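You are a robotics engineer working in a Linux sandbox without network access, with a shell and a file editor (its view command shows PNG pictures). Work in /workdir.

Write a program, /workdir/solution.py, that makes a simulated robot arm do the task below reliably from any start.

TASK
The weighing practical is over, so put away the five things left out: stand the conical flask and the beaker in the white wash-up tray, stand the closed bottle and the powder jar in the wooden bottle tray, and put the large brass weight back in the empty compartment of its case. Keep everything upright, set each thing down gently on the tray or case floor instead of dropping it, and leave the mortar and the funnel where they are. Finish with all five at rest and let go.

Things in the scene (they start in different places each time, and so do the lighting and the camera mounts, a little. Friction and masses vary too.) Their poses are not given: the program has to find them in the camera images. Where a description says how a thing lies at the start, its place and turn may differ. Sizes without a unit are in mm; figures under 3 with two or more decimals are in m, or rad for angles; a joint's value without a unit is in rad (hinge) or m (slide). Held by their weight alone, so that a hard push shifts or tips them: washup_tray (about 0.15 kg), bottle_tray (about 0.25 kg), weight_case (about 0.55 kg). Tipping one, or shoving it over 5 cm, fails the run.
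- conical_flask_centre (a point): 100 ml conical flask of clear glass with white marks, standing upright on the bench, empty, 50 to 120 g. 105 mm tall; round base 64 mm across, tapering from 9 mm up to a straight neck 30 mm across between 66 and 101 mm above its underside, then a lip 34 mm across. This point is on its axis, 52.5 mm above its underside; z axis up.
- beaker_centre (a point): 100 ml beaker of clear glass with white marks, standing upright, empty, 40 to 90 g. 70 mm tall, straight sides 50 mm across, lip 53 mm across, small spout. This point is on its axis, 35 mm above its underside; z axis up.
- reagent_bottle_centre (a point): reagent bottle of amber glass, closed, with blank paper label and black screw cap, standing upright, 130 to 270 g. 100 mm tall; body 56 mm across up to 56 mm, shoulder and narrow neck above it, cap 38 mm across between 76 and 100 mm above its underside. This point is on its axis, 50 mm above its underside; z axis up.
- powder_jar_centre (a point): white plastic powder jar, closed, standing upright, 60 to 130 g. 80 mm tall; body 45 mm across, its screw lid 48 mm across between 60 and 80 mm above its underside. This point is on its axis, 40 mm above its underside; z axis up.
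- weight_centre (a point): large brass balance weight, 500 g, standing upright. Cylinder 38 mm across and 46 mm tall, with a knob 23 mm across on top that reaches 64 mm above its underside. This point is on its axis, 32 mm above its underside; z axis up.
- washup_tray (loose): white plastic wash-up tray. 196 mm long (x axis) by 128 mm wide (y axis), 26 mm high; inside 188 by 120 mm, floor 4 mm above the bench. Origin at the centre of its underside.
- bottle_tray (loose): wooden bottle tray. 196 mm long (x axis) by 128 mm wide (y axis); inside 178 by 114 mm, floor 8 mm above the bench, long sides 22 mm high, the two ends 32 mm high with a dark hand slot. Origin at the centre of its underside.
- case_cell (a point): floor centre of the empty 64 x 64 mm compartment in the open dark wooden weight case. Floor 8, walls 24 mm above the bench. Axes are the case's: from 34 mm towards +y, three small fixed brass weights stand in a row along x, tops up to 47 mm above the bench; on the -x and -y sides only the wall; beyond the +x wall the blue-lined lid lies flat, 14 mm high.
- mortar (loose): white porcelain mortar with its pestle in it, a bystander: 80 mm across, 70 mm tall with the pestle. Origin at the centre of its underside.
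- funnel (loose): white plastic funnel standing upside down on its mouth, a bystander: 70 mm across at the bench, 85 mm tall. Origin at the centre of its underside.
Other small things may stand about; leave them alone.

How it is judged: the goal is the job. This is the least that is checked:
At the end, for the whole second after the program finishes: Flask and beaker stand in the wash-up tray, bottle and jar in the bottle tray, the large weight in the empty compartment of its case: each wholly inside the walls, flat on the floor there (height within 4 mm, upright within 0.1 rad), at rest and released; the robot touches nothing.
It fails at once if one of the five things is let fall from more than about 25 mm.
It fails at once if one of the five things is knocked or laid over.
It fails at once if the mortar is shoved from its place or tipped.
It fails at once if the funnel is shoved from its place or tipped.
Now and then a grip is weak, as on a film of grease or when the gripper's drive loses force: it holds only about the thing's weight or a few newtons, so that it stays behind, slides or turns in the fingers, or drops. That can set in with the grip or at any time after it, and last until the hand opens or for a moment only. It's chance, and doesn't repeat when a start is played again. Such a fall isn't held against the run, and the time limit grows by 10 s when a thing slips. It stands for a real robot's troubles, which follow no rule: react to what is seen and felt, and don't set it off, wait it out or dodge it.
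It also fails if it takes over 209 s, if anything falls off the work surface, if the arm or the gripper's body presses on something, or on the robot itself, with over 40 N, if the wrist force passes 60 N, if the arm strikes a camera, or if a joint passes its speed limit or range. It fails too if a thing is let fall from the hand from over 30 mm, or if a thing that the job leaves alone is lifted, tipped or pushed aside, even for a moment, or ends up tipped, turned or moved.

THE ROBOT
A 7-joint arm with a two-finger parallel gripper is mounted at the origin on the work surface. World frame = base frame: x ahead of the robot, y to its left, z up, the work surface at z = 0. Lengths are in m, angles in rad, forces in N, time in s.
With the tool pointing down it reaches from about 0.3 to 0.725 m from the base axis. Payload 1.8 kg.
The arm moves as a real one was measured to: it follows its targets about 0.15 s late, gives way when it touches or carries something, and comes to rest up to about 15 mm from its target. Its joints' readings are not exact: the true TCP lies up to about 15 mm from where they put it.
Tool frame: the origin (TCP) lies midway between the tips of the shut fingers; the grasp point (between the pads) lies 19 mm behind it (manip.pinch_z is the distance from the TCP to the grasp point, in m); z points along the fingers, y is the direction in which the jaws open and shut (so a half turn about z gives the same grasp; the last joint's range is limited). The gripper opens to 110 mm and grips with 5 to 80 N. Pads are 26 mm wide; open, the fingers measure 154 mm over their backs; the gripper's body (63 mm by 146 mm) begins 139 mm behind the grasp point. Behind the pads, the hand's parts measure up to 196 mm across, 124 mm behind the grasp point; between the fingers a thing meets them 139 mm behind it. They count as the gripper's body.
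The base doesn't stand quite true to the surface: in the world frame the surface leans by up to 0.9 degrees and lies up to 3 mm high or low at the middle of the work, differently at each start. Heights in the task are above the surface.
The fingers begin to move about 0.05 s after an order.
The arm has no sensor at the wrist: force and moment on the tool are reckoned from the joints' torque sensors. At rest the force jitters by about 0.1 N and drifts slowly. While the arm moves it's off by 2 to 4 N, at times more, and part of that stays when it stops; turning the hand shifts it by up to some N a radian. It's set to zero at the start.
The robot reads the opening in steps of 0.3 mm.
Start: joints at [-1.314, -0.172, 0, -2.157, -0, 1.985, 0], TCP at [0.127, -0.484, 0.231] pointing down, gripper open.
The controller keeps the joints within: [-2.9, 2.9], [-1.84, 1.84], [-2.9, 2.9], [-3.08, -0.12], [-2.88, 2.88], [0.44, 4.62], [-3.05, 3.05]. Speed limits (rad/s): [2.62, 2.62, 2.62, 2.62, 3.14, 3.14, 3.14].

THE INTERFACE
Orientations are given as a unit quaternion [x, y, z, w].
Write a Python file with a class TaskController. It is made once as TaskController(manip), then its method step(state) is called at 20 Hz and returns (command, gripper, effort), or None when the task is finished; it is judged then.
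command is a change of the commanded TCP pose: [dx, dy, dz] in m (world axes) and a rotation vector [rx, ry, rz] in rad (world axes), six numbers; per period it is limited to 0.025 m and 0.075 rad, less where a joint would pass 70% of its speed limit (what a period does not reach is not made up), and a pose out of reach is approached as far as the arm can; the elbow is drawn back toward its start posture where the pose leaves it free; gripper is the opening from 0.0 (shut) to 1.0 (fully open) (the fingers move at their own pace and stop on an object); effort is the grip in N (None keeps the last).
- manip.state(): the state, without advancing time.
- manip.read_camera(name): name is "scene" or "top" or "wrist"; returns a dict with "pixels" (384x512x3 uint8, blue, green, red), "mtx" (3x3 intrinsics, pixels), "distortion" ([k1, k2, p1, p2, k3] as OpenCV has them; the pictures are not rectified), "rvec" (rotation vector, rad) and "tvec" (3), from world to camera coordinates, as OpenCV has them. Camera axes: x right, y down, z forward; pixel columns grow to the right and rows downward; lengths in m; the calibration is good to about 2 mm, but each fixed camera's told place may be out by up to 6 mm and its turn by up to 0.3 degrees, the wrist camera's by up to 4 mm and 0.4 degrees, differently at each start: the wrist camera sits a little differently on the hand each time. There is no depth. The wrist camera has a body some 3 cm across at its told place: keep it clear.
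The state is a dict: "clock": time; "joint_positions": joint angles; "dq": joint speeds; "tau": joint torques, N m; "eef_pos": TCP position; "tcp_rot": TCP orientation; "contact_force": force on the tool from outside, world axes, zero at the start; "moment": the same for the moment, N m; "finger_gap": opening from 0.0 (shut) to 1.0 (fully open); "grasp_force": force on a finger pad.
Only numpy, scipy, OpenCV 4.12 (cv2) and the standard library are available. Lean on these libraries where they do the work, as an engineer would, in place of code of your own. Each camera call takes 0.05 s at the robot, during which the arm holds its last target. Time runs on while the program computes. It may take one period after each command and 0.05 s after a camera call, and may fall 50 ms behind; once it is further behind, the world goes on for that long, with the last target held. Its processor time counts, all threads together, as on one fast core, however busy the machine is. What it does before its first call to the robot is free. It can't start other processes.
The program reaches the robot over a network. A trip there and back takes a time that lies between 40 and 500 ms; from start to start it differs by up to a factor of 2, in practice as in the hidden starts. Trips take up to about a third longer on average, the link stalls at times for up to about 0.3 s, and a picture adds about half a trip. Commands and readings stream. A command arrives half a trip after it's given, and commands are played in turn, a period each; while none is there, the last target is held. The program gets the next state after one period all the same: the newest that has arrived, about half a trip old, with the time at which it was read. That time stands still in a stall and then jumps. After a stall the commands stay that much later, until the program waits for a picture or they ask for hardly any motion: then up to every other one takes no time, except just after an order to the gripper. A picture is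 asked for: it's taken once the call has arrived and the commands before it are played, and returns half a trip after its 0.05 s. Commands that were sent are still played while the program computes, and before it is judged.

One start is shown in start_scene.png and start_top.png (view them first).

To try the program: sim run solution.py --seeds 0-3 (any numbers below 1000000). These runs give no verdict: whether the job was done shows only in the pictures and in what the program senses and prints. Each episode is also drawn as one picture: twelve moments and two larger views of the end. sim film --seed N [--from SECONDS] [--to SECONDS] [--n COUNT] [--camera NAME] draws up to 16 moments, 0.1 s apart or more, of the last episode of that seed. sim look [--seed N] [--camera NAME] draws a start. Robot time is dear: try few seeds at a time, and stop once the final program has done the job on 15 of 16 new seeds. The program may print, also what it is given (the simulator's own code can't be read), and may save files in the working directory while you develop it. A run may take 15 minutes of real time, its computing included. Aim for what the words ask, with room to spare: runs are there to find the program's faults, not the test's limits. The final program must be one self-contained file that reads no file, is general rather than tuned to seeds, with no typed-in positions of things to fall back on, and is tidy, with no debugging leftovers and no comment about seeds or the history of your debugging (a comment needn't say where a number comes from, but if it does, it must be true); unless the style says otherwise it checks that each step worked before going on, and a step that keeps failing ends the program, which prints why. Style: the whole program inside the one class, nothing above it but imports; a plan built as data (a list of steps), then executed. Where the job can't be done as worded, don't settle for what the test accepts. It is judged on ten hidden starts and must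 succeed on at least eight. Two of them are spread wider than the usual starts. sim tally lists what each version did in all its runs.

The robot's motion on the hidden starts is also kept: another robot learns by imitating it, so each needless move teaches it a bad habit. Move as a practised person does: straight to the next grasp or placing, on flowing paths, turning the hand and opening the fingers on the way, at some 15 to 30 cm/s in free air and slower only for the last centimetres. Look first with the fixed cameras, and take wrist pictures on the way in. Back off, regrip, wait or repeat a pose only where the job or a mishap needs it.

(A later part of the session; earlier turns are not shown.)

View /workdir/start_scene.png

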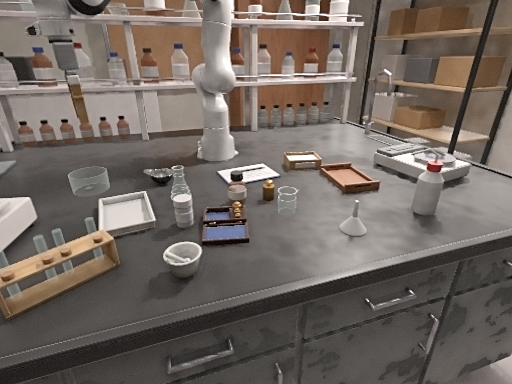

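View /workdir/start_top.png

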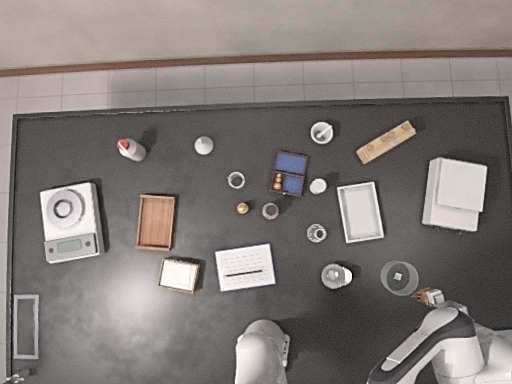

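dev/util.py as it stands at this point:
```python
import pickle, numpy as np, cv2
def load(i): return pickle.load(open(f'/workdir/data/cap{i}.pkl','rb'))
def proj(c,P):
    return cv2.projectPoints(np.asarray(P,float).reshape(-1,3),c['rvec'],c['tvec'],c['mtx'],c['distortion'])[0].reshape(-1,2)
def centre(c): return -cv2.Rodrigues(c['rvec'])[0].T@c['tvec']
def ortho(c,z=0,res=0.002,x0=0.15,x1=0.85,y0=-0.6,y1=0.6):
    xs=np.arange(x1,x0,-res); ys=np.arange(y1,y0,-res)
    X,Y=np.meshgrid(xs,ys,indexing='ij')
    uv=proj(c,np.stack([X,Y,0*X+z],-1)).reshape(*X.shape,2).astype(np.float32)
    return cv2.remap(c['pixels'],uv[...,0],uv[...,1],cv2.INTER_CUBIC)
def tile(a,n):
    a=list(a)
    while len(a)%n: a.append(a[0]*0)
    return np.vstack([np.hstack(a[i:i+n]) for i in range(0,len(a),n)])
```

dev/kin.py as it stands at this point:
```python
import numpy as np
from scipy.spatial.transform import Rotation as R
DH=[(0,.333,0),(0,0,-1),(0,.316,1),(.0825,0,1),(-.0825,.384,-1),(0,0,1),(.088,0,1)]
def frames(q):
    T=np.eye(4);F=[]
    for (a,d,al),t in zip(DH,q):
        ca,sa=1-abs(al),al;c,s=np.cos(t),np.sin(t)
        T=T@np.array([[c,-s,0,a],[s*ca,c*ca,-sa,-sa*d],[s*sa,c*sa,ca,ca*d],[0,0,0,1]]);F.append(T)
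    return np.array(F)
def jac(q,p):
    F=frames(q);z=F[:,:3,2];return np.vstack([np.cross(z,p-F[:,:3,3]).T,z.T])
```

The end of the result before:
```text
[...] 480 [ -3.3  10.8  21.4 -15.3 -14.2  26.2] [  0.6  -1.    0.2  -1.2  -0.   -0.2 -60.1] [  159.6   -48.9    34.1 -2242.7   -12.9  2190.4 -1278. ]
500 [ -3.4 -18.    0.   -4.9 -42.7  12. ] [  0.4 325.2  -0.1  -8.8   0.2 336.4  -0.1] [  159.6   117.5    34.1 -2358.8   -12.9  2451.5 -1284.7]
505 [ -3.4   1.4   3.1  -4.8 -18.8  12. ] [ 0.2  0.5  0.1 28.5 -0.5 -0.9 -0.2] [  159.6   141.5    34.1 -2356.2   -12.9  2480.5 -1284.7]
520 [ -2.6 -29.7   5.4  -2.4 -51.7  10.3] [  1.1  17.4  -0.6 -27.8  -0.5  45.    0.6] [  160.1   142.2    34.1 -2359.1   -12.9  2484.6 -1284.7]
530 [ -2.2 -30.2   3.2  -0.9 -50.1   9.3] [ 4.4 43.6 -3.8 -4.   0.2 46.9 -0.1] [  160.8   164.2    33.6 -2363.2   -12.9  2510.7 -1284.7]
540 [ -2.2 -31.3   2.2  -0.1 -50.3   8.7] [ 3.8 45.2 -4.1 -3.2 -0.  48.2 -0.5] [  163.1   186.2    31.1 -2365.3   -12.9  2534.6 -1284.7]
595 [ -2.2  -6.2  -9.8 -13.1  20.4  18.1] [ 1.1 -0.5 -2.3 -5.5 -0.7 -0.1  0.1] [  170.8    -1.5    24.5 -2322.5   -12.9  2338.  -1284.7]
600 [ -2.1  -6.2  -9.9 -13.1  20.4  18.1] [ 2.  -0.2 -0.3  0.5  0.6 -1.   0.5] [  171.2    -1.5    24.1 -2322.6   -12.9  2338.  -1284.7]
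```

```bash
cd /workdir/dev; cat > fit.py <<'E'
from util import *;from kin import *
np.set_printoptions(precision=2,suppress=True,linewidth=200)
log,pics=pickle.load(open('../data/tour.pkl','rb'))
Kq=np.diag([40,30,50,25,35,25,10.]);Kx=np.diag([750,750,750,15,15,15.])
for i in [51,102,171,225,290,340,400,480,505,520,530,540,600]:
  st,p,y,g=log[i]
  if 510<i<550: p=p+[0,0,0.008]
  e=np.r_[st['eef_pos']-p,(R.from_quat(st['tcp_rot'])*R.from_euler('xz',[np.pi,y]).inv()).as_rotvec()]
  J=jac(st['joint_positions'],st['eef_pos']);dq=np.linalg.pinv(J)@e
  Jf=jac(st['joint_positions'],st['eef_pos']+[0,0,.2413])
  print(i,dq*1e3,(Kq+J.T@Kx@J)@dq,(Kq+Jf.T@Kx@Jf)@dq)
E
python3 fit.py
```

```text
51 [ -3.7  -11.64   5.42  -7.39 -14.77 -13.48  23.38] [-1.57  0.27 -0.89 -2.7  -1.29 -2.15  0.45] [-0.27 -0.66  0.2  -0.96 -0.59 -0.79  0.46]
102 [ -5.54 -15.89   2.14 -28.87  19.03  34.72   7.96] [ 1.08 -0.9   1.6   0.08  1.62  1.6   0.37] [-0.73 -0.9  -0.27 -0.95  0.99  0.92  0.36]
171 [  0.01 -19.72  -2.02 -34.54 -11.41  31.93 -12.97] [-2.08 -0.81 -2.34 -0.75 -1.56  0.93 -0.37] [-0.76 -1.07 -0.83 -1.27 -0.72  0.7  -0.36]
225 [ -7.55 -23.86   2.84 -41.76  14.95  36.27  11.86] [ 0.77 -1.1   1.39 -0.81  1.35  1.11  0.4 ] [-0.93 -1.4  -0.22 -1.17  0.78  0.84  0.39]
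290 [  1.15  16.8   -2.35  22.83 -12.7  -27.11 -11.7 ] [-2.05  2.11 -2.43 -1.2  -1.65 -1.74 -0.34] [-0.82  2.09 -1.03 -0.09 -0.78 -0.91 -0.35]
340 [ -3.51  10.18   5.65  13.89 -24.59 -27.2   25.63] [-2.01  1.5  -1.39 -1.88 -1.87 -2.2   0.39] [-0.22  0.95  0.26  0.04 -1.03 -0.97  0.39]
400 [  1.58 -14.82  -0.32 -25.2  -25.07  33.07  24.06] [-1.92 -0.72 -2.03  0.22 -1.8   1.56  0.36] [-0.24 -0.78 -0.33 -1.12 -1.02  0.84  0.38]
480 [ -2.7   10.76  -0.6   21.41 -15.32 -14.17  26.26] [-2.42 -1.3  -2.3   2.92 -1.42  0.78  0.57] [-1.28 -0.54 -1.2   2.37 -0.58  0.15  0.56]
505 [ -0.23   1.4   -3.11   3.06  -4.08 -18.78  11.53] [-1.12  1.87 -1.35 -2.82 -0.29 -2.15  0.29] [-0.82  0.76 -0.98 -0.76 -0.03 -0.88  0.29]
520 [ -0.11 -12.74  -2.62   2.65  -3.11 -31.92  10.8 ] [-1.   -0.66 -1.19 -1.4  -0.23 -2.24  0.27] [-0.71 -1.87 -0.84  0.72 -0.   -0.89  0.27]
530 [  0.03 -12.71  -2.36   1.08  -1.63 -30.42   9.79] [-0.82 -0.36 -1.01 -1.77 -0.11 -2.31  0.26] [-0.62 -1.65 -0.74  0.43  0.06 -0.9   0.26]
540 [  0.   -13.33  -2.32   0.73  -0.67 -30.81   9.14] [-0.78 -0.37 -0.96 -1.8  -0.05 -2.32  0.26] [-0.62 -1.7  -0.74  0.43  0.11 -0.91  0.25]
600 [ -1.06  -6.17  -1.01  -9.87 -13.11  20.42  18.14] [-1.55 -1.33 -1.56  1.56 -0.95  1.62  0.35] [-0.7  -0.78 -0.71  0.06 -0.46  0.74  0.35]
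```

```bash
cd /workdir/dev; python3 -c "
from util import *
log,pics=pickle.load(open('../data/tour.pkl','rb'))
def o(i,x,y,z,yaw=0,h=0.12):
  c=pics[i][0];g=np.arange(h,-h,-h/300);X,Y=np.meshgrid(g,g,indexing='ij');cs,sn=np.cos(yaw),np.sin(yaw)
  uv=proj(c,np.stack([x+cs*X-sn*Y,y+sn*X+cs*Y,0*X+z],-1)).reshape(*X.shape,2).astype(np.float32)
  im=cv2.remap(c['pixels'],uv[...,0],uv[...,1],cv2.INTER_CUBIC)[:600,:600].copy()
  for k in range(-12,13):
    p=int(300+k*0.01/h*300)
    for a,b in [((p,0),(p,8+8*(k%5==0))),((0,p),(8+8*(k%5==0),p))]: cv2.line(im,a,b,(0,255,0))
  cv2.drawMarker(im,(300,300),(0,0,255));return im
cv2.imwrite('../pics/m.png',tile([o(3,.67,-.12,.027,0.08),o(5,.67,-.12,.027,0.08),o(9,.516,.386,.03,0.05),o(1,.38,-.256,.108,0,.06),o(7,.69,.12,.073,0,.06),o(13,.55,0,.103,0,.06),o(3,.6,-.22,.049,0,.06),o(11,.4,.24,.083,0,.06),o(1,.43,-.43,.029,0,.15)],3))
"
```

View /workdir/pics/m.png

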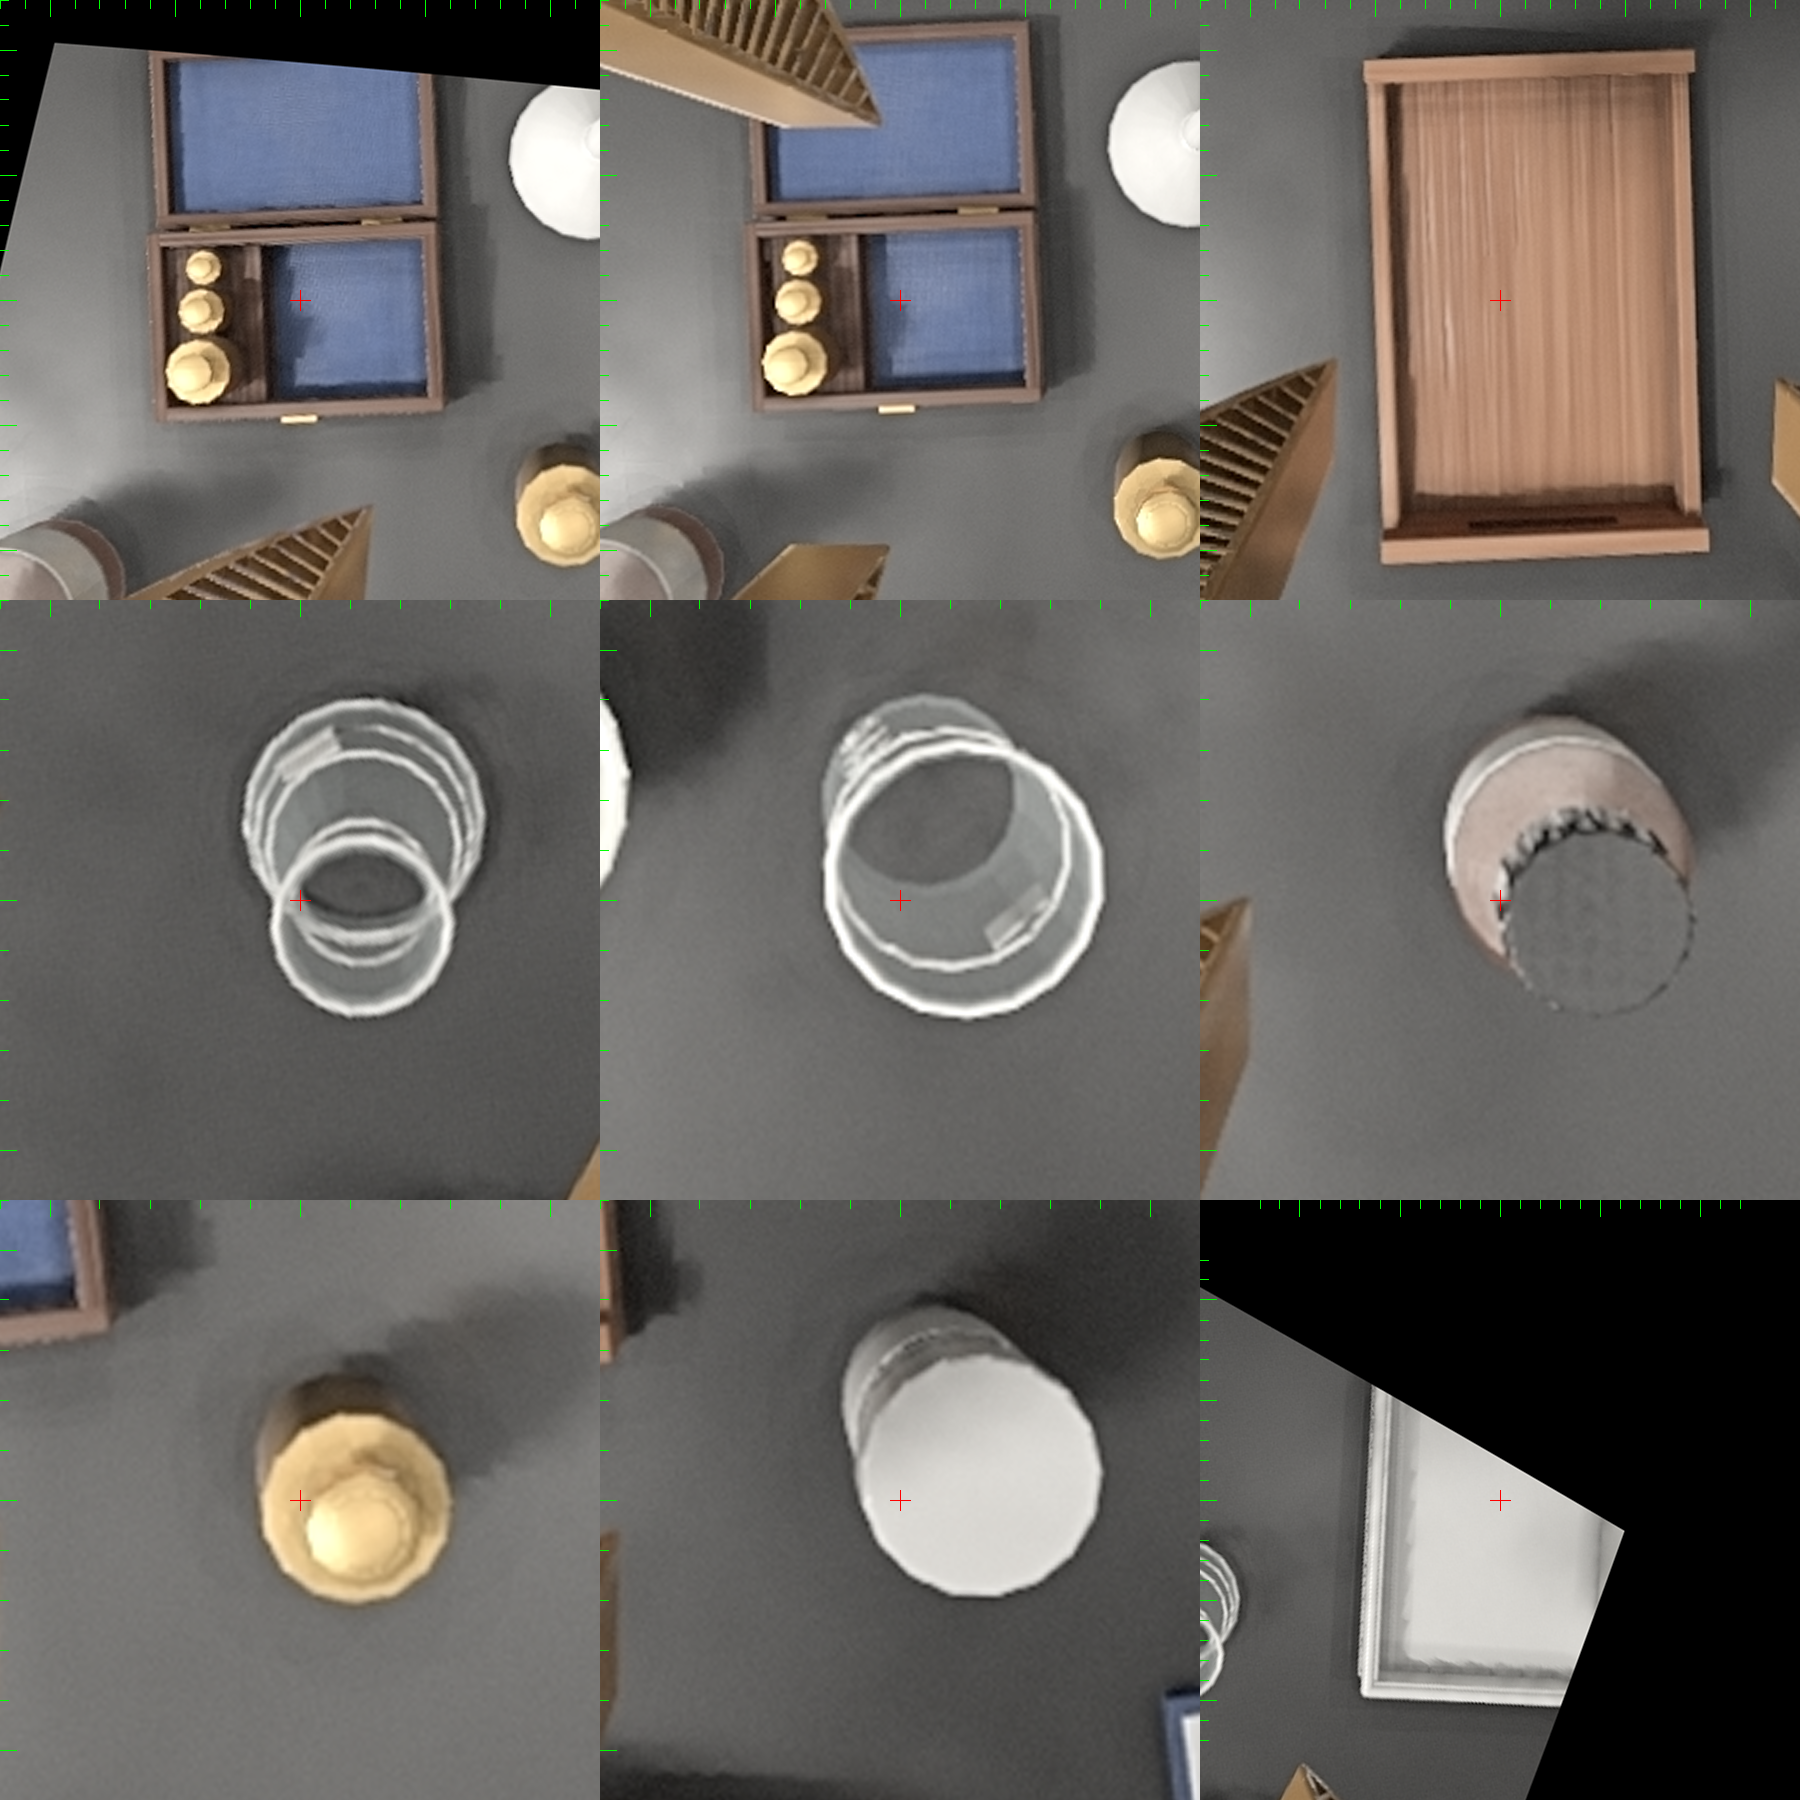

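```bash
cd /workdir/dev; cat > vis.py <<'E'
import numpy as np, cv2
class V:
    LOOKS = {
        "flask": [("light", "line", 104, 16.5), ("light", "line", 4, 31.5)],
        "beaker": [("light", "line", 69.5, 26.3), ("light", "out", 69.5, 21.5)],
        "bottle": [("red", "in", 54, 28), ("red", "out", 100, 19), ("light", "out", 100, 19), ("light", "in", 30, 28)],
        "jar": [("light", "in", 80, 24), ("light", "flat", 80, 15)],
        "weight": [("gold", "in", 46, 19), ("light", "in", 46, 19)],
        "mortar": [("light", "in", 42, 40),("light", "line", 42, 37)],
        "funnel": [("light", "in", 1, 35), ("light", "flat", 8, 27)],
        "washup_tray": [("light", "in", 26, (-98, 98, -64, 64))],
        "bottle_tray": [("red", "in", 24, (-98, 98, -64, 64))],
        "case": [("blue", "in", 12, (-32, 32, -32, 32)), ("blue", "in", 8, (46, 110, -32, 72)), ("red", "in", 24, (-38, 38, -38, 78))],
    }
    CONTRAST={"light":25,"red":8,"gold":20,"blue":20}
    def view(s,c,blur=0.5):
        img=cv2.undistort(c['pixels'],c['mtx'],c['distortion']).astype(np.float32)
        img=cv2.GaussianBlur(img,(0,0),blur)
        b,g,r=cv2.split(img);l=(b+g+r)/3;k=120/(l+20)
        R=cv2.Rodrigues(c['rvec'])[0]
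        return dict(light=l,red=(r-g)*k,gold=(g-b)*k,blue=(b-r)*k,P=c['mtx']@np.c_[R,c['tvec']],eye=-R.T@c['tvec'])
    @staticmethod
    def outline(shape):
        if np.isscalar(shape):
            a=np.linspace(0,2*np.pi,28,endpoint=False);n=np.c_[np.cos(a),np.sin(a)]
            return n*shape/1e3,n
        x0,x1,y0,y1=shape;t=np.linspace(.08,.92,10)[:,None]
        c=np.array([[x0,y0],[x1,y0],[x1,y1],[x0,y1]])/1e3
        return np.vstack([c[i-1]+t*(c[i]-c[i-1]) for i in range(4)]),np.repeat([[-1,0],[0,-1],[1,0],[0,1]],10,0)
    def sample(s,v,ch,poses,xy,z):
        P=v['P'];cs,sn=np.cos(poses[:,3:]),np.sin(poses[:,3:])
        o=poses[:,:3]@P[:,:3].T+P[:,3]+z*P[:,2]
        H=np.stack([cs*P[:,0]+sn*P[:,1],cs*P[:,1]-sn*P[:,0],o],-1).astype(np.float32)
        u,w,d=(H.transpose(1,0,2).reshape(-1,3)@np.c_[xy,np.ones(len(xy))].T.astype(np.float32)).reshape(3,len(poses),-1)
        return cv2.remap(v[ch],u/d,w/d,cv2.INTER_LINEAR,borderValue=np.nan)
    def score(s,v,looks,poses,d):
        out=[]
        for ch,kind,z,shape in looks:
            p,n=s.outline(shape)
            a,b=(s.sample(v,ch,poses,p+k*d*n,z/1e3) for k in(-1,1))
            if kind=='line': c=s.sample(v,ch,poses,p,z/1e3)-np.maximum(a,b)
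            elif kind=='flat': c=s.CONTRAST[ch]/2-abs(a-b)
            else: c=a-b if kind=='in' else b-a
            out.append(np.nan_to_num(c/(abs(c)+s.CONTRAST[ch])).mean(1))
        return np.mean(out,0)
    def detect(s,v,name,cells):
        L=s.LOOKS[name];rnd=np.isscalar(L[0][3])
        if rnd:
            poses=cells;sc=np.concatenate([s.score(v,L[:1],p,.005) for p in np.array_split(poses,8)])
            poses=poses[np.argsort(-sc)[:3000]]
        else:
            poses=cells[::5];sc=s.score(v,[(*L[0][:3],80 if 'tray' in name else 32)],poses,.05 if 'tray' in name else .015)
            poses=poses[np.argsort(-sc)[:500]];poses=(poses[:,None]+np.arange(-np.pi,np.pi,.12)[:,None]*[0,0,0,1]).reshape(-1,4)
        sc=s.score(v,L,poses,.005 if rnd else .008);res=[]
        for k in range(3):
            p=poses[sc.argmax()];sc[np.linalg.norm(poses[:,:2]-p[:2],axis=1)<.04]=-1
            for st in [.003,.002,.001]:
                g=np.stack(np.meshgrid([-1,0,1],[-1,0,1],[0],[0] if rnd else [-12,0,12]),-1).reshape(-1,4)*st+p
                q=s.score(v,L,g,.005);p=g[q.argmax()]
            res.append((q.max(),p))
        return sorted(res,key=lambda r:-r[0])
if __name__=='__main__':
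    from util import *;import time
    s=V();g=np.stack(np.meshgrid(np.arange(.2,.85,.004),np.arange(-.7,.7,.004),[0],[0]),-1).reshape(-1,4);g=g[abs(np.hypot(g[:,0],g[:,1])-.56)<.28]
    ims=[];print(list(s.LOOKS))
    for i in range(30):
        c=load(i)['top'];t=time.process_time();v=s.view(c);im=ortho(c);line=''
        for n in s.LOOKS:
            r=s.detect(v,n,g);line+='%.2f/%.2f  '%(r[0][0],r[1][0])
            for k in range(2):
                p=r[k][1];cv2.putText(im,n[:4],(int((.6-p[1])*500),int((.85-p[0])*500)+10*k),0,.45,[(0,255,0),(0,0,255)][k])
        print(i,line,round(time.process_time()-t,2));ims.append(im)
    for k in range(2):cv2.imwrite(f'../pics/m{k}.png',tile(ims[15*k:15*k+15],3))
E
OMP_NUM_THREADS=1 OPENBLAS_NUM_THREADS=1 python3 vis.py
```

View /workdir/pics/m1.png

```text
['flask', 'beaker', 'bottle', 'jar', 'weight', 'mortar', 'funnel', 'washup_tray', 'bottle_tray', 'case']
0 0.18/0.01  0.66/0.26  0.28/0.18  0.55/0.33  0.52/0.33  0.60/0.20  0.31/0.31  0.72/0.62  0.66/0.33  0.51/0.26   1.18
1 0.13/0.00  0.75/0.38  0.27/0.18  0.50/0.34  0.52/0.32  0.55/0.18  0.35/0.31  0.76/0.68  0.69/0.35  0.49/0.25   1.19
2 0.08/0.05  0.62/0.29  0.25/0.21  0.49/0.35  0.49/0.30  0.63/0.23  0.34/0.32  0.73/0.58  0.68/0.34  0.50/0.25   1.18
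3 0.22/0.03  0.66/0.34  0.28/0.18  0.50/0.35  0.52/0.40  0.56/0.20  0.41/0.29  0.66/0.63  0.63/0.31  0.48/0.26   1.14
4 0.05/0.01  0.55/0.31  0.29/0.18  0.53/0.35  0.51/0.36  0.50/0.37  0.30/0.30  0.77/0.64  0.65/0.33  0.48/0.25   1.2
5 0.19/0.02  0.69/0.35  0.31/0.15  0.50/0.38  0.53/0.38  0.53/0.21  0.37/0.32  0.74/0.68  0.66/0.40  0.47/0.26   1.16
6 0.11/0.02  0.72/0.37  0.25/0.18  0.49/0.33  0.51/0.33  0.65/0.18  0.41/0.30  0.72/0.62  0.64/0.29  0.42/0.25   1.18
7 0.15/0.03  0.68/0.33  0.27/0.18  0.52/0.39  0.51/0.33  0.48/0.34  0.31/0.30  0.75/0.64  0.62/0.29  0.47/0.25   1.11
8 0.01/0.01  0.63/0.48  0.27/0.19  0.53/0.33  0.52/0.36  0.52/0.36  0.31/0.29  0.69/0.51  0.61/0.29  0.51/0.25   1.21
9 0.23/0.00  0.74/0.28  0.28/0.17  0.53/0.33  0.51/0.46  0.53/0.22  0.32/0.32  0.75/0.67  0.68/0.30  0.45/0.26   1.14
10 0.17/0.02  0.59/0.33  0.30/0.16  0.45/0.34  0.52/0.32  0.51/0.35  0.31/0.30  0.66/0.50  0.70/0.32  0.48/0.24   1.09
11 0.24/0.04  0.71/0.30  0.28/0.16  0.51/0.33  0.52/0.37  0.54/0.19  0.30/0.29  0.71/0.57  0.64/0.30  0.48/0.25   1.19
12 0.02/0.01  0.71/0.35  0.33/0.20  0.50/0.33  0.50/0.36  0.65/0.32  0.33/0.31  0.68/0.66  0.68/0.36  0.47/0.24   1.08
13 0.12/0.03  0.62/0.24  0.22/0.19  0.50/0.34  0.53/0.37  0.63/0.19  0.33/0.32  0.70/0.63  0.60/0.28  0.38/0.22   0.93
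14 0.21/0.01  0.70/0.34  0.28/0.14  0.52/0.36  0.53/0.37  0.62/0.25  0.38/0.37  0.70/0.61  0.64/0.31  0.46/0.26   0.94
15 0.24/0.02  0.72/0.28  0.21/0.16  0.51/0.33  0.52/0.39  0.62/0.37  0.34/0.30  0.66/0.57  0.60/0.35  0.47/0.24   1.21
16 0.20/0.01  0.75/0.40  0.28/0.17  0.49/0.34  0.53/0.36  0.57/0.37  0.36/0.32  0.75/0.64  0.67/0.32  0.48/0.27   1.0
17 0.18/0.01  0.73/0.36  0.28/0.15  0.52/0.32  0.51/0.34  0.63/0.21  0.33/0.30  0.70/0.57  0.57/0.29  0.48/0.25   1.09
18 0.03/0.01  0.70/0.32  0.31/0.15  0.48/0.38  0.54/0.35  0.44/0.37  0.34/0.30  0.75/0.64  0.60/0.27  0.49/0.25   1.24
19 0.17/0.03  0.64/0.53  0.27/0.15  0.50/0.37  0.50/0.34  0.58/0.34  0.36/0.31  0.65/0.58  0.55/0.29  0.49/0.24   1.12
20 0.01/0.00  0.70/0.37  0.24/0.16  0.56/0.33  0.53/0.43  0.59/0.30  0.35/0.32  0.72/0.69  0.62/0.30  0.48/0.25   1.14
21 0.26/0.01  0.66/0.36  0.29/0.18  0.52/0.33  0.52/0.37  0.60/0.30  0.32/0.30  0.74/0.60  0.65/0.32  0.45/0.23   1.19
22 0.24/0.02  0.74/0.32  0.26/0.21  0.49/0.32  0.53/0.32  0.64/0.22  0.35/0.31  0.75/0.64  0.70/0.32  0.49/0.26   1.23
23 0.07/0.01  0.63/0.38  0.26/0.17  0.51/0.35  0.53/0.39  0.62/0.35  0.36/0.31  0.73/0.57  0.66/0.31  0.46/0.25   1.06
24 0.13/0.01  0.68/0.44  0.29/0.16  0.49/0.33  0.52/0.39  0.55/0.23  0.38/0.37  0.76/0.70  0.70/0.32  0.45/0.26   1.16
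25 0.08/0.01  0.65/0.41  0.26/0.16  0.53/0.37  0.53/0.36  0.55/0.37  0.32/0.28  0.69/0.68  0.60/0.30  0.49/0.25   1.13
26 0.02/0.01  0.69/0.31  0.28/0.16  0.53/0.38  0.53/0.32  0.50/0.18  0.31/0.30  0.76/0.66  0.61/0.30  0.46/0.23   1.12
27 0.17/0.03  0.65/0.37  0.28/0.15  0.48/0.39  0.53/0.34  0.67/0.39  0.33/0.28  0.59/0.58  0.71/0.31  0.47/0.25   1.19
28 0.25/0.01  0.71/0.34  0.25/0.15  0.50/0.32  0.54/0.39  0.66/0.26  0.38/0.29  0.58/0.55  0.68/0.32  0.46/0.25   1.1
29 0.18/0.00  0.75/0.35  0.27/0.17  0.47/0.35  0.51/0.34  0.62/0.27  0.31/0.30  0.77/0.58  0.70/0.33  0.45/0.24   1.18
```

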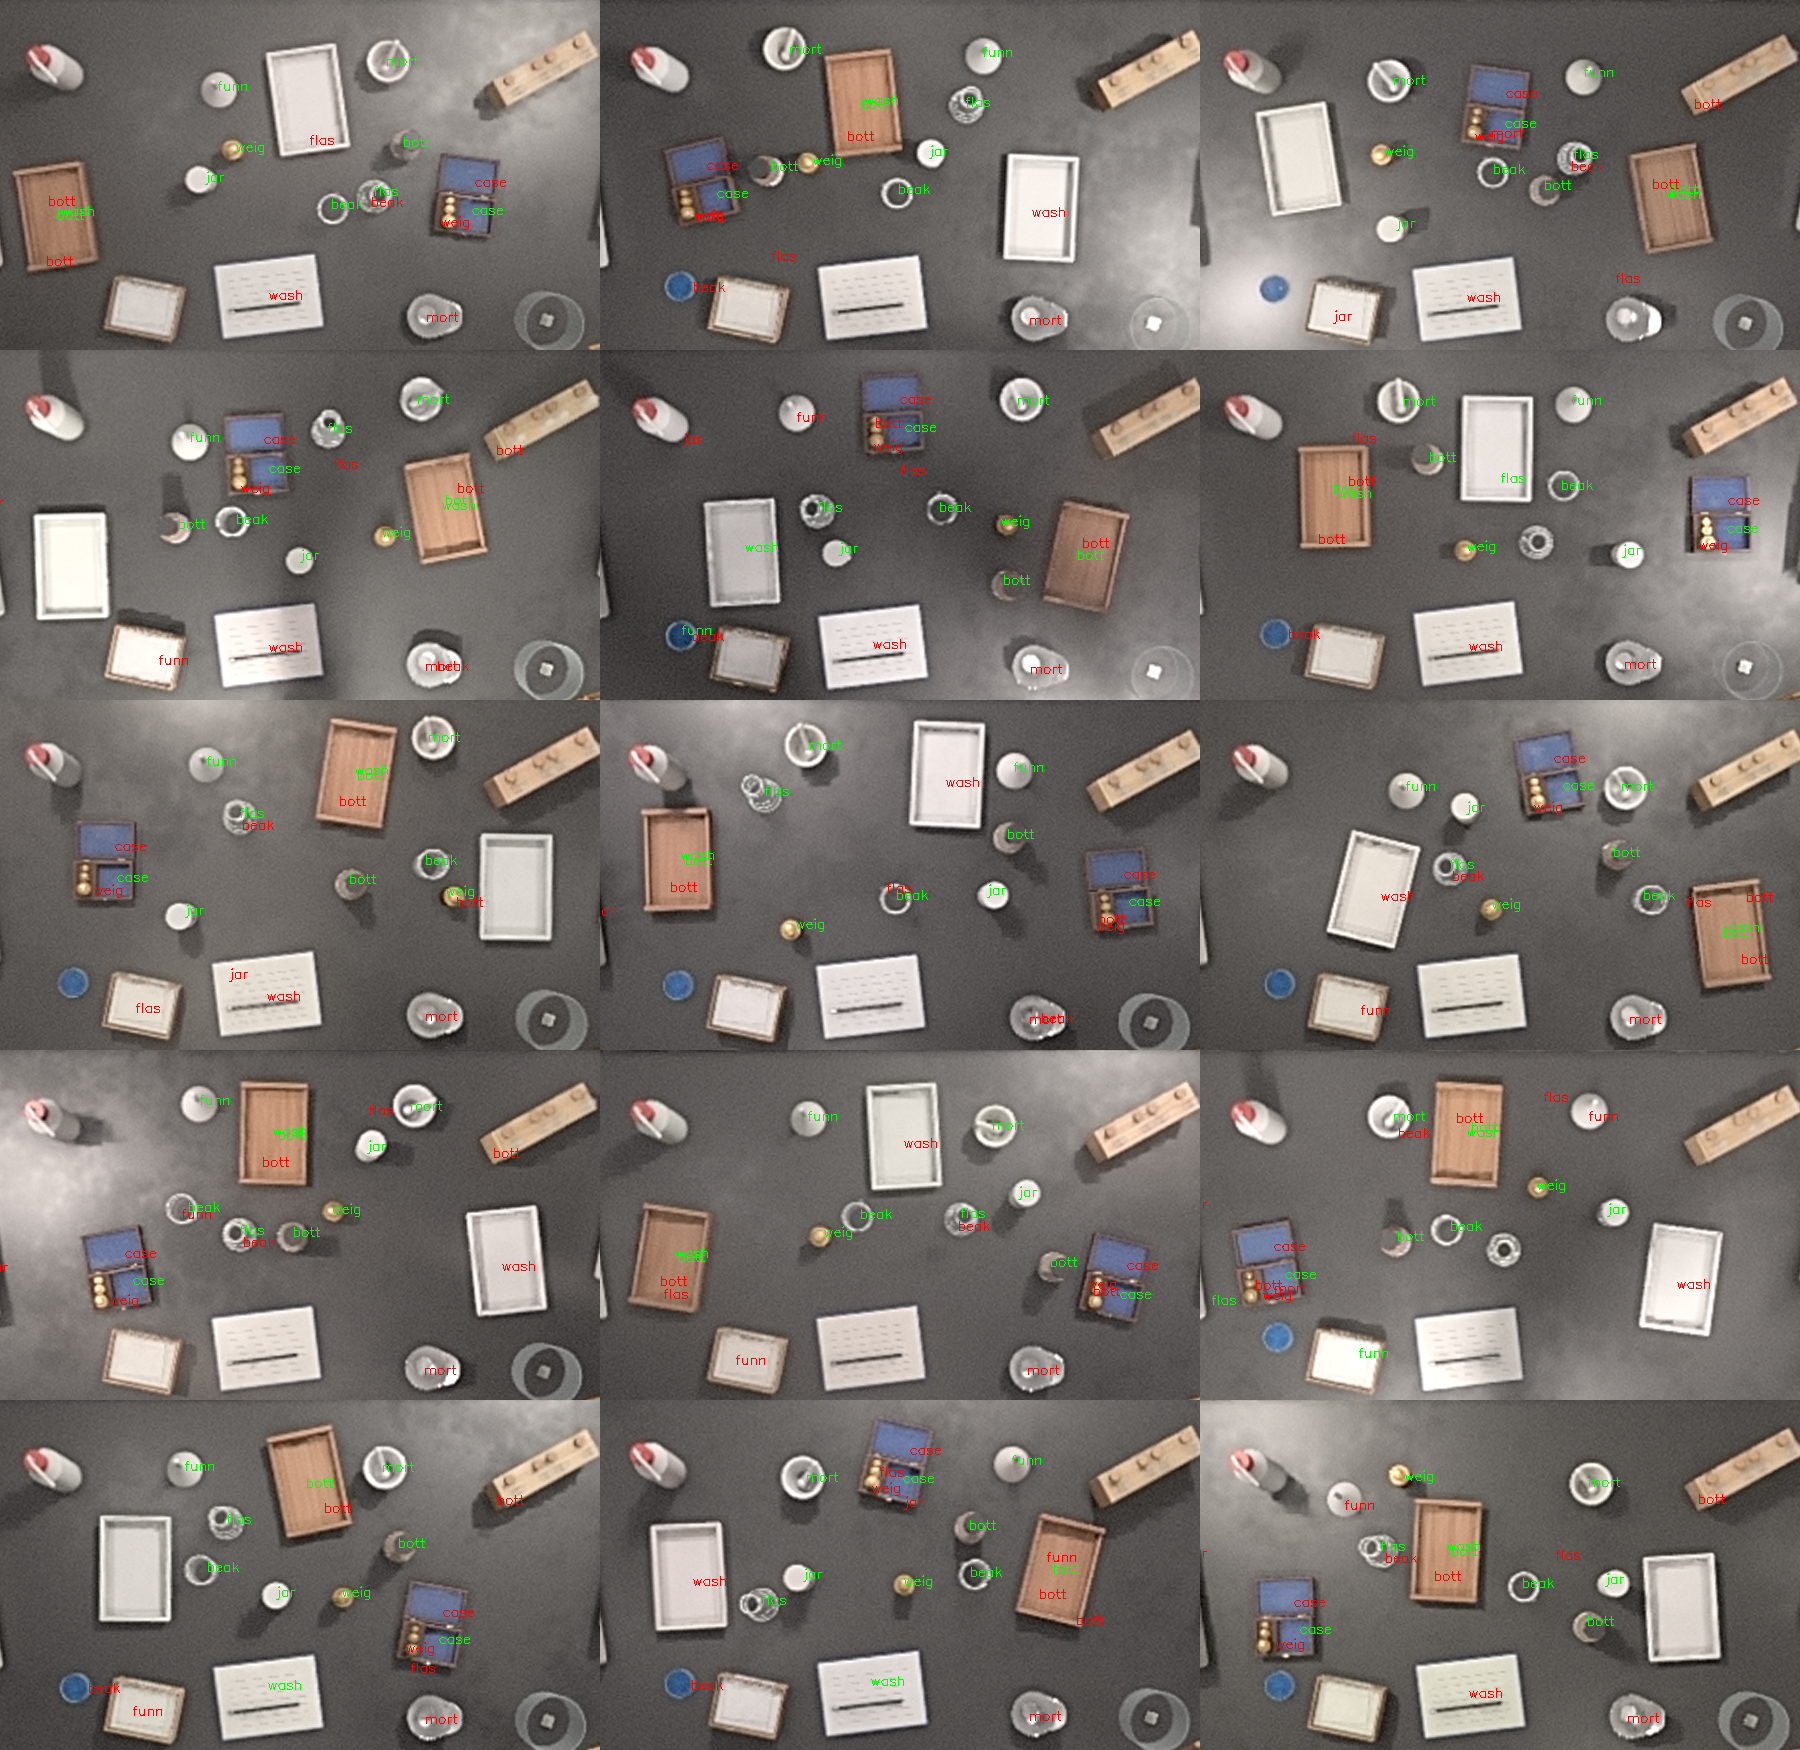

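```bash
cd /workdir/dev; python3 - <<'E'
s=open('vis.py').read()
a=s.index('    LOOKS');b=s.index('    CONTRAST')
s=s[:a]+'''    LOOKS = {
        "bottle_tray": [("red", "in", 24, (-98, 98, -64, 64))],
        "case": [("blue", "in", 12, (-32, 32, -32, 32)), ("blue", "in", 8, (46, 110, -32, 72)), ("red", "in", 24, (-38, 38, -38, 78))],
        "washup_tray": [("light", "in", 26, (-99, 99, -65, 65)),("light", "line", 26, (-96, 96, -62, 62))],
        "weight": [("gold", "in", 46, 19), ("light", "in", 46, 19)],
        "mortar": [("light", "in", 42, 40),("light", "line", 42, 37)],
        "beaker": [("light", "line", 69.5, 26.3), ("light", "out", 69.5, 21.5), ("blue", "flat", 69.5, 21.5)],
        "jar": [("light", "in", 80, 24),("light", "in", 70, 25), ("light", "flat", 80, 14)],
        "funnel": [("light", "in", 1, 35), ("light", "in", 1, 36), ("light", "flat", 8, 25)],
        "flask": [("light", "out", 104, 12.5), ("light", "in", 6, 34),("light", "line", 104, 16.5)],
        "bottle": [("red", "in", 54, 28), ("red", "out", 100, 18), ("light", "out", 100, 19), ("light", "in", 30, 29)],
    }
'''+s[b:]
s=s.replace("s.CONTRAST[ch]/2-abs(a-b)","-abs(a-b)")
s=s.replace("poses=cells[::5];sc=s.score(v,[(*L[0][:3],80 if 'tray' in name else 32)],poses,.05 if 'tray' in name else .015)","poses=cells[(np.round(cells[:,:2]/.004)%2==0).all(1)];sc=s.score(v,[(*L[0][:3],85 if 'tray' in name else 32)],poses,.035 if 'tray' in name else .015)")
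s=s.replace("im=ortho(c);line=''","im=ortho(c);line='';g=G").replace("    ims=[]","    G=g;ims=[]")
s=s.replace("            for k in range(2):\n                p=r","""            p=r[0][1];d=g[:,:2]-p[:2];x=d@[np.cos(p[3]),np.sin(p[3])];y=d@[-np.sin(p[3]),np.cos(p[3])]
            g=g[~((abs(x)<.11)&(abs(y)<.075) if 'tray' in n else (abs(x-.039)<.09)&(abs(y-.02)<.07) if n=='case' else np.hypot(x,y)<.045)]
            for k in range(2):\n                p=r""")
open('vis.py','w').write(s)
E
OMP_NUM_THREADS=1 OPENBLAS_NUM_THREADS=1 python3 vis.py
```

View /workdir/pics/m0.png

```text
['bottle_tray', 'case', 'washup_tray', 'weight', 'mortar', 'beaker', 'jar', 'funnel', 'flask', 'bottle']
0 0.68/0.40  0.51/0.26  0.59/0.25  0.52/0.31  0.60/0.20  0.40/0.15  0.50/0.34  0.45/0.32  0.65/0.31  0.30/0.19   1.41
1 0.69/0.42  0.49/0.25  0.65/0.27  0.52/0.27  0.55/0.18  0.44/0.23  0.49/0.31  0.42/0.38  0.72/0.37  0.28/0.16   1.17
2 0.68/0.42  0.50/0.26  0.54/0.29  0.49/0.31  0.63/0.23  0.38/0.17  0.48/0.28  0.49/0.40  0.70/0.33  0.26/0.21   1.3
3 0.64/0.33  0.48/0.26  0.60/0.26  0.52/0.27  0.56/0.19  0.41/0.16  0.47/0.28  0.45/0.27  0.54/0.33  0.30/0.18   1.23
4 0.65/0.38  0.48/0.25  0.57/0.29  0.51/0.31  0.50/0.37  0.33/0.17  0.51/0.26  0.46/0.35  0.60/0.39  0.31/0.16   1.29
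5 0.66/0.40  0.47/0.26  0.63/0.27  0.53/0.27  0.53/0.21  0.42/0.21  0.47/0.34  0.49/0.38  0.72/0.32  0.33/0.19   1.29
6 0.64/0.40  0.46/0.25  0.58/0.28  0.51/0.27  0.65/0.18  0.45/0.22  0.48/0.24  0.49/0.34  0.67/0.36  0.27/0.15   1.22
7 0.62/0.30  0.47/0.25  0.57/0.28  0.51/0.28  0.48/0.34  0.41/0.19  0.49/0.35  0.46/0.33  0.57/0.38  0.29/0.18   1.26
8 0.63/0.34  0.51/0.25  0.54/0.27  0.52/0.26  0.52/0.36  0.39/0.10  0.48/0.32  0.46/0.39  0.59/0.45  0.29/0.15   1.22
9 0.68/0.39  0.45/0.26  0.51/0.26  0.51/0.26  0.53/0.22  0.42/0.16  0.48/0.26  0.47/0.29  0.62/0.28  0.30/0.20   1.2
10 0.70/0.44  0.48/0.25  0.58/0.25  0.52/0.27  0.51/0.35  0.35/0.19  0.45/0.28  0.45/0.34  0.70/0.40  0.32/0.15   1.2
11 0.64/0.30  0.48/0.25  0.45/0.28  0.52/0.28  0.54/0.17  0.43/0.18  0.46/0.32  0.45/0.32  0.58/0.36  0.30/0.17   1.25
12 0.68/0.44  0.48/0.25  0.58/0.28  0.50/0.29  0.65/0.32  0.44/0.19  0.44/0.34  0.47/0.31  0.44/0.44  0.36/0.15   1.22
13 0.60/0.38  0.38/0.22  0.56/0.29  0.53/0.28  0.63/0.19  0.38/0.14  0.49/0.33  0.47/0.36  0.70/0.31  0.24/0.19   1.24
14 0.64/0.41  0.46/0.26  0.58/0.30  0.53/0.26  0.62/0.16  0.43/0.17  0.48/0.27  0.47/0.29  0.53/0.40  0.31/0.14   1.29
15 0.60/0.35  0.47/0.24  0.60/0.24  0.52/0.25  0.62/0.37  0.43/0.16  0.48/0.26  0.46/0.33  0.70/0.39  0.22/0.13   1.19
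16 0.67/0.40  0.49/0.27  0.55/0.26  0.53/0.27  0.57/0.37  0.46/0.22  0.49/0.26  0.50/0.37  0.66/0.45  0.31/0.14   1.22
17 0.57/0.29  0.48/0.25  0.49/0.27  0.51/0.27  0.63/0.17  0.45/0.22  0.48/0.32  0.45/0.40  0.74/0.28  0.30/0.18   1.29
18 0.62/0.32  0.49/0.25  0.59/0.27  0.54/0.30  0.44/0.37  0.42/0.18  0.48/0.32  0.48/0.35  0.63/0.40  0.33/0.14   1.29
19 0.57/0.42  0.49/0.24  0.59/0.27  0.50/0.27  0.58/0.34  0.40/0.26  0.48/0.33  0.46/0.37  0.71/0.46  0.28/0.14   1.31
20 0.63/0.34  0.48/0.25  0.61/0.26  0.53/0.26  0.59/0.30  0.44/0.18  0.50/0.26  0.50/0.39  0.65/0.42  0.26/0.15   1.1
21 0.65/0.39  0.46/0.23  0.48/0.27  0.52/0.25  0.60/0.30  0.41/0.21  0.48/0.24  0.42/0.30  0.67/0.26  0.30/0.15   0.85
22 0.70/0.43  0.49/0.26  0.61/0.31  0.53/0.27  0.64/0.22  0.45/0.19  0.49/0.26  0.49/0.28  0.54/0.26  0.28/0.18   0.97
23 0.66/0.42  0.46/0.25  0.61/0.27  0.53/0.27  0.62/0.35  0.39/0.23  0.48/0.26  0.49/0.34  0.71/0.42  0.27/0.15   0.88
24 0.70/0.29  0.46/0.26  0.64/0.27  0.52/0.28  0.55/0.23  0.41/0.26  0.47/0.27  0.49/0.37  0.71/0.34  0.31/0.16   0.97
25 0.60/0.32  0.49/0.25  0.63/0.29  0.53/0.28  0.55/0.37  0.40/0.26  0.48/0.29  0.46/0.33  0.66/0.42  0.27/0.15   0.89
26 0.61/0.30  0.46/0.23  0.58/0.25  0.53/0.26  0.50/0.17  0.41/0.09  0.49/0.32  0.46/0.37  0.64/0.39  0.30/0.16   1.05
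27 0.71/0.42  0.47/0.25  0.48/0.28  0.53/0.27  0.67/0.39  0.40/0.22  0.48/0.31  0.46/0.34  0.65/0.39  0.30/0.15   1.06
28 0.67/0.44  0.46/0.25  0.52/0.25  0.54/0.28  0.66/0.26  0.42/0.13  0.48/0.24  0.47/0.29  0.61/0.38  0.28/0.14   1.12
29 0.70/0.33  0.45/0.25  0.53/0.29  0.51/0.28  0.62/0.27  0.43/0.20  0.47/0.27  0.41/0.25  0.58/0.32  0.29/0.18   1.06
```

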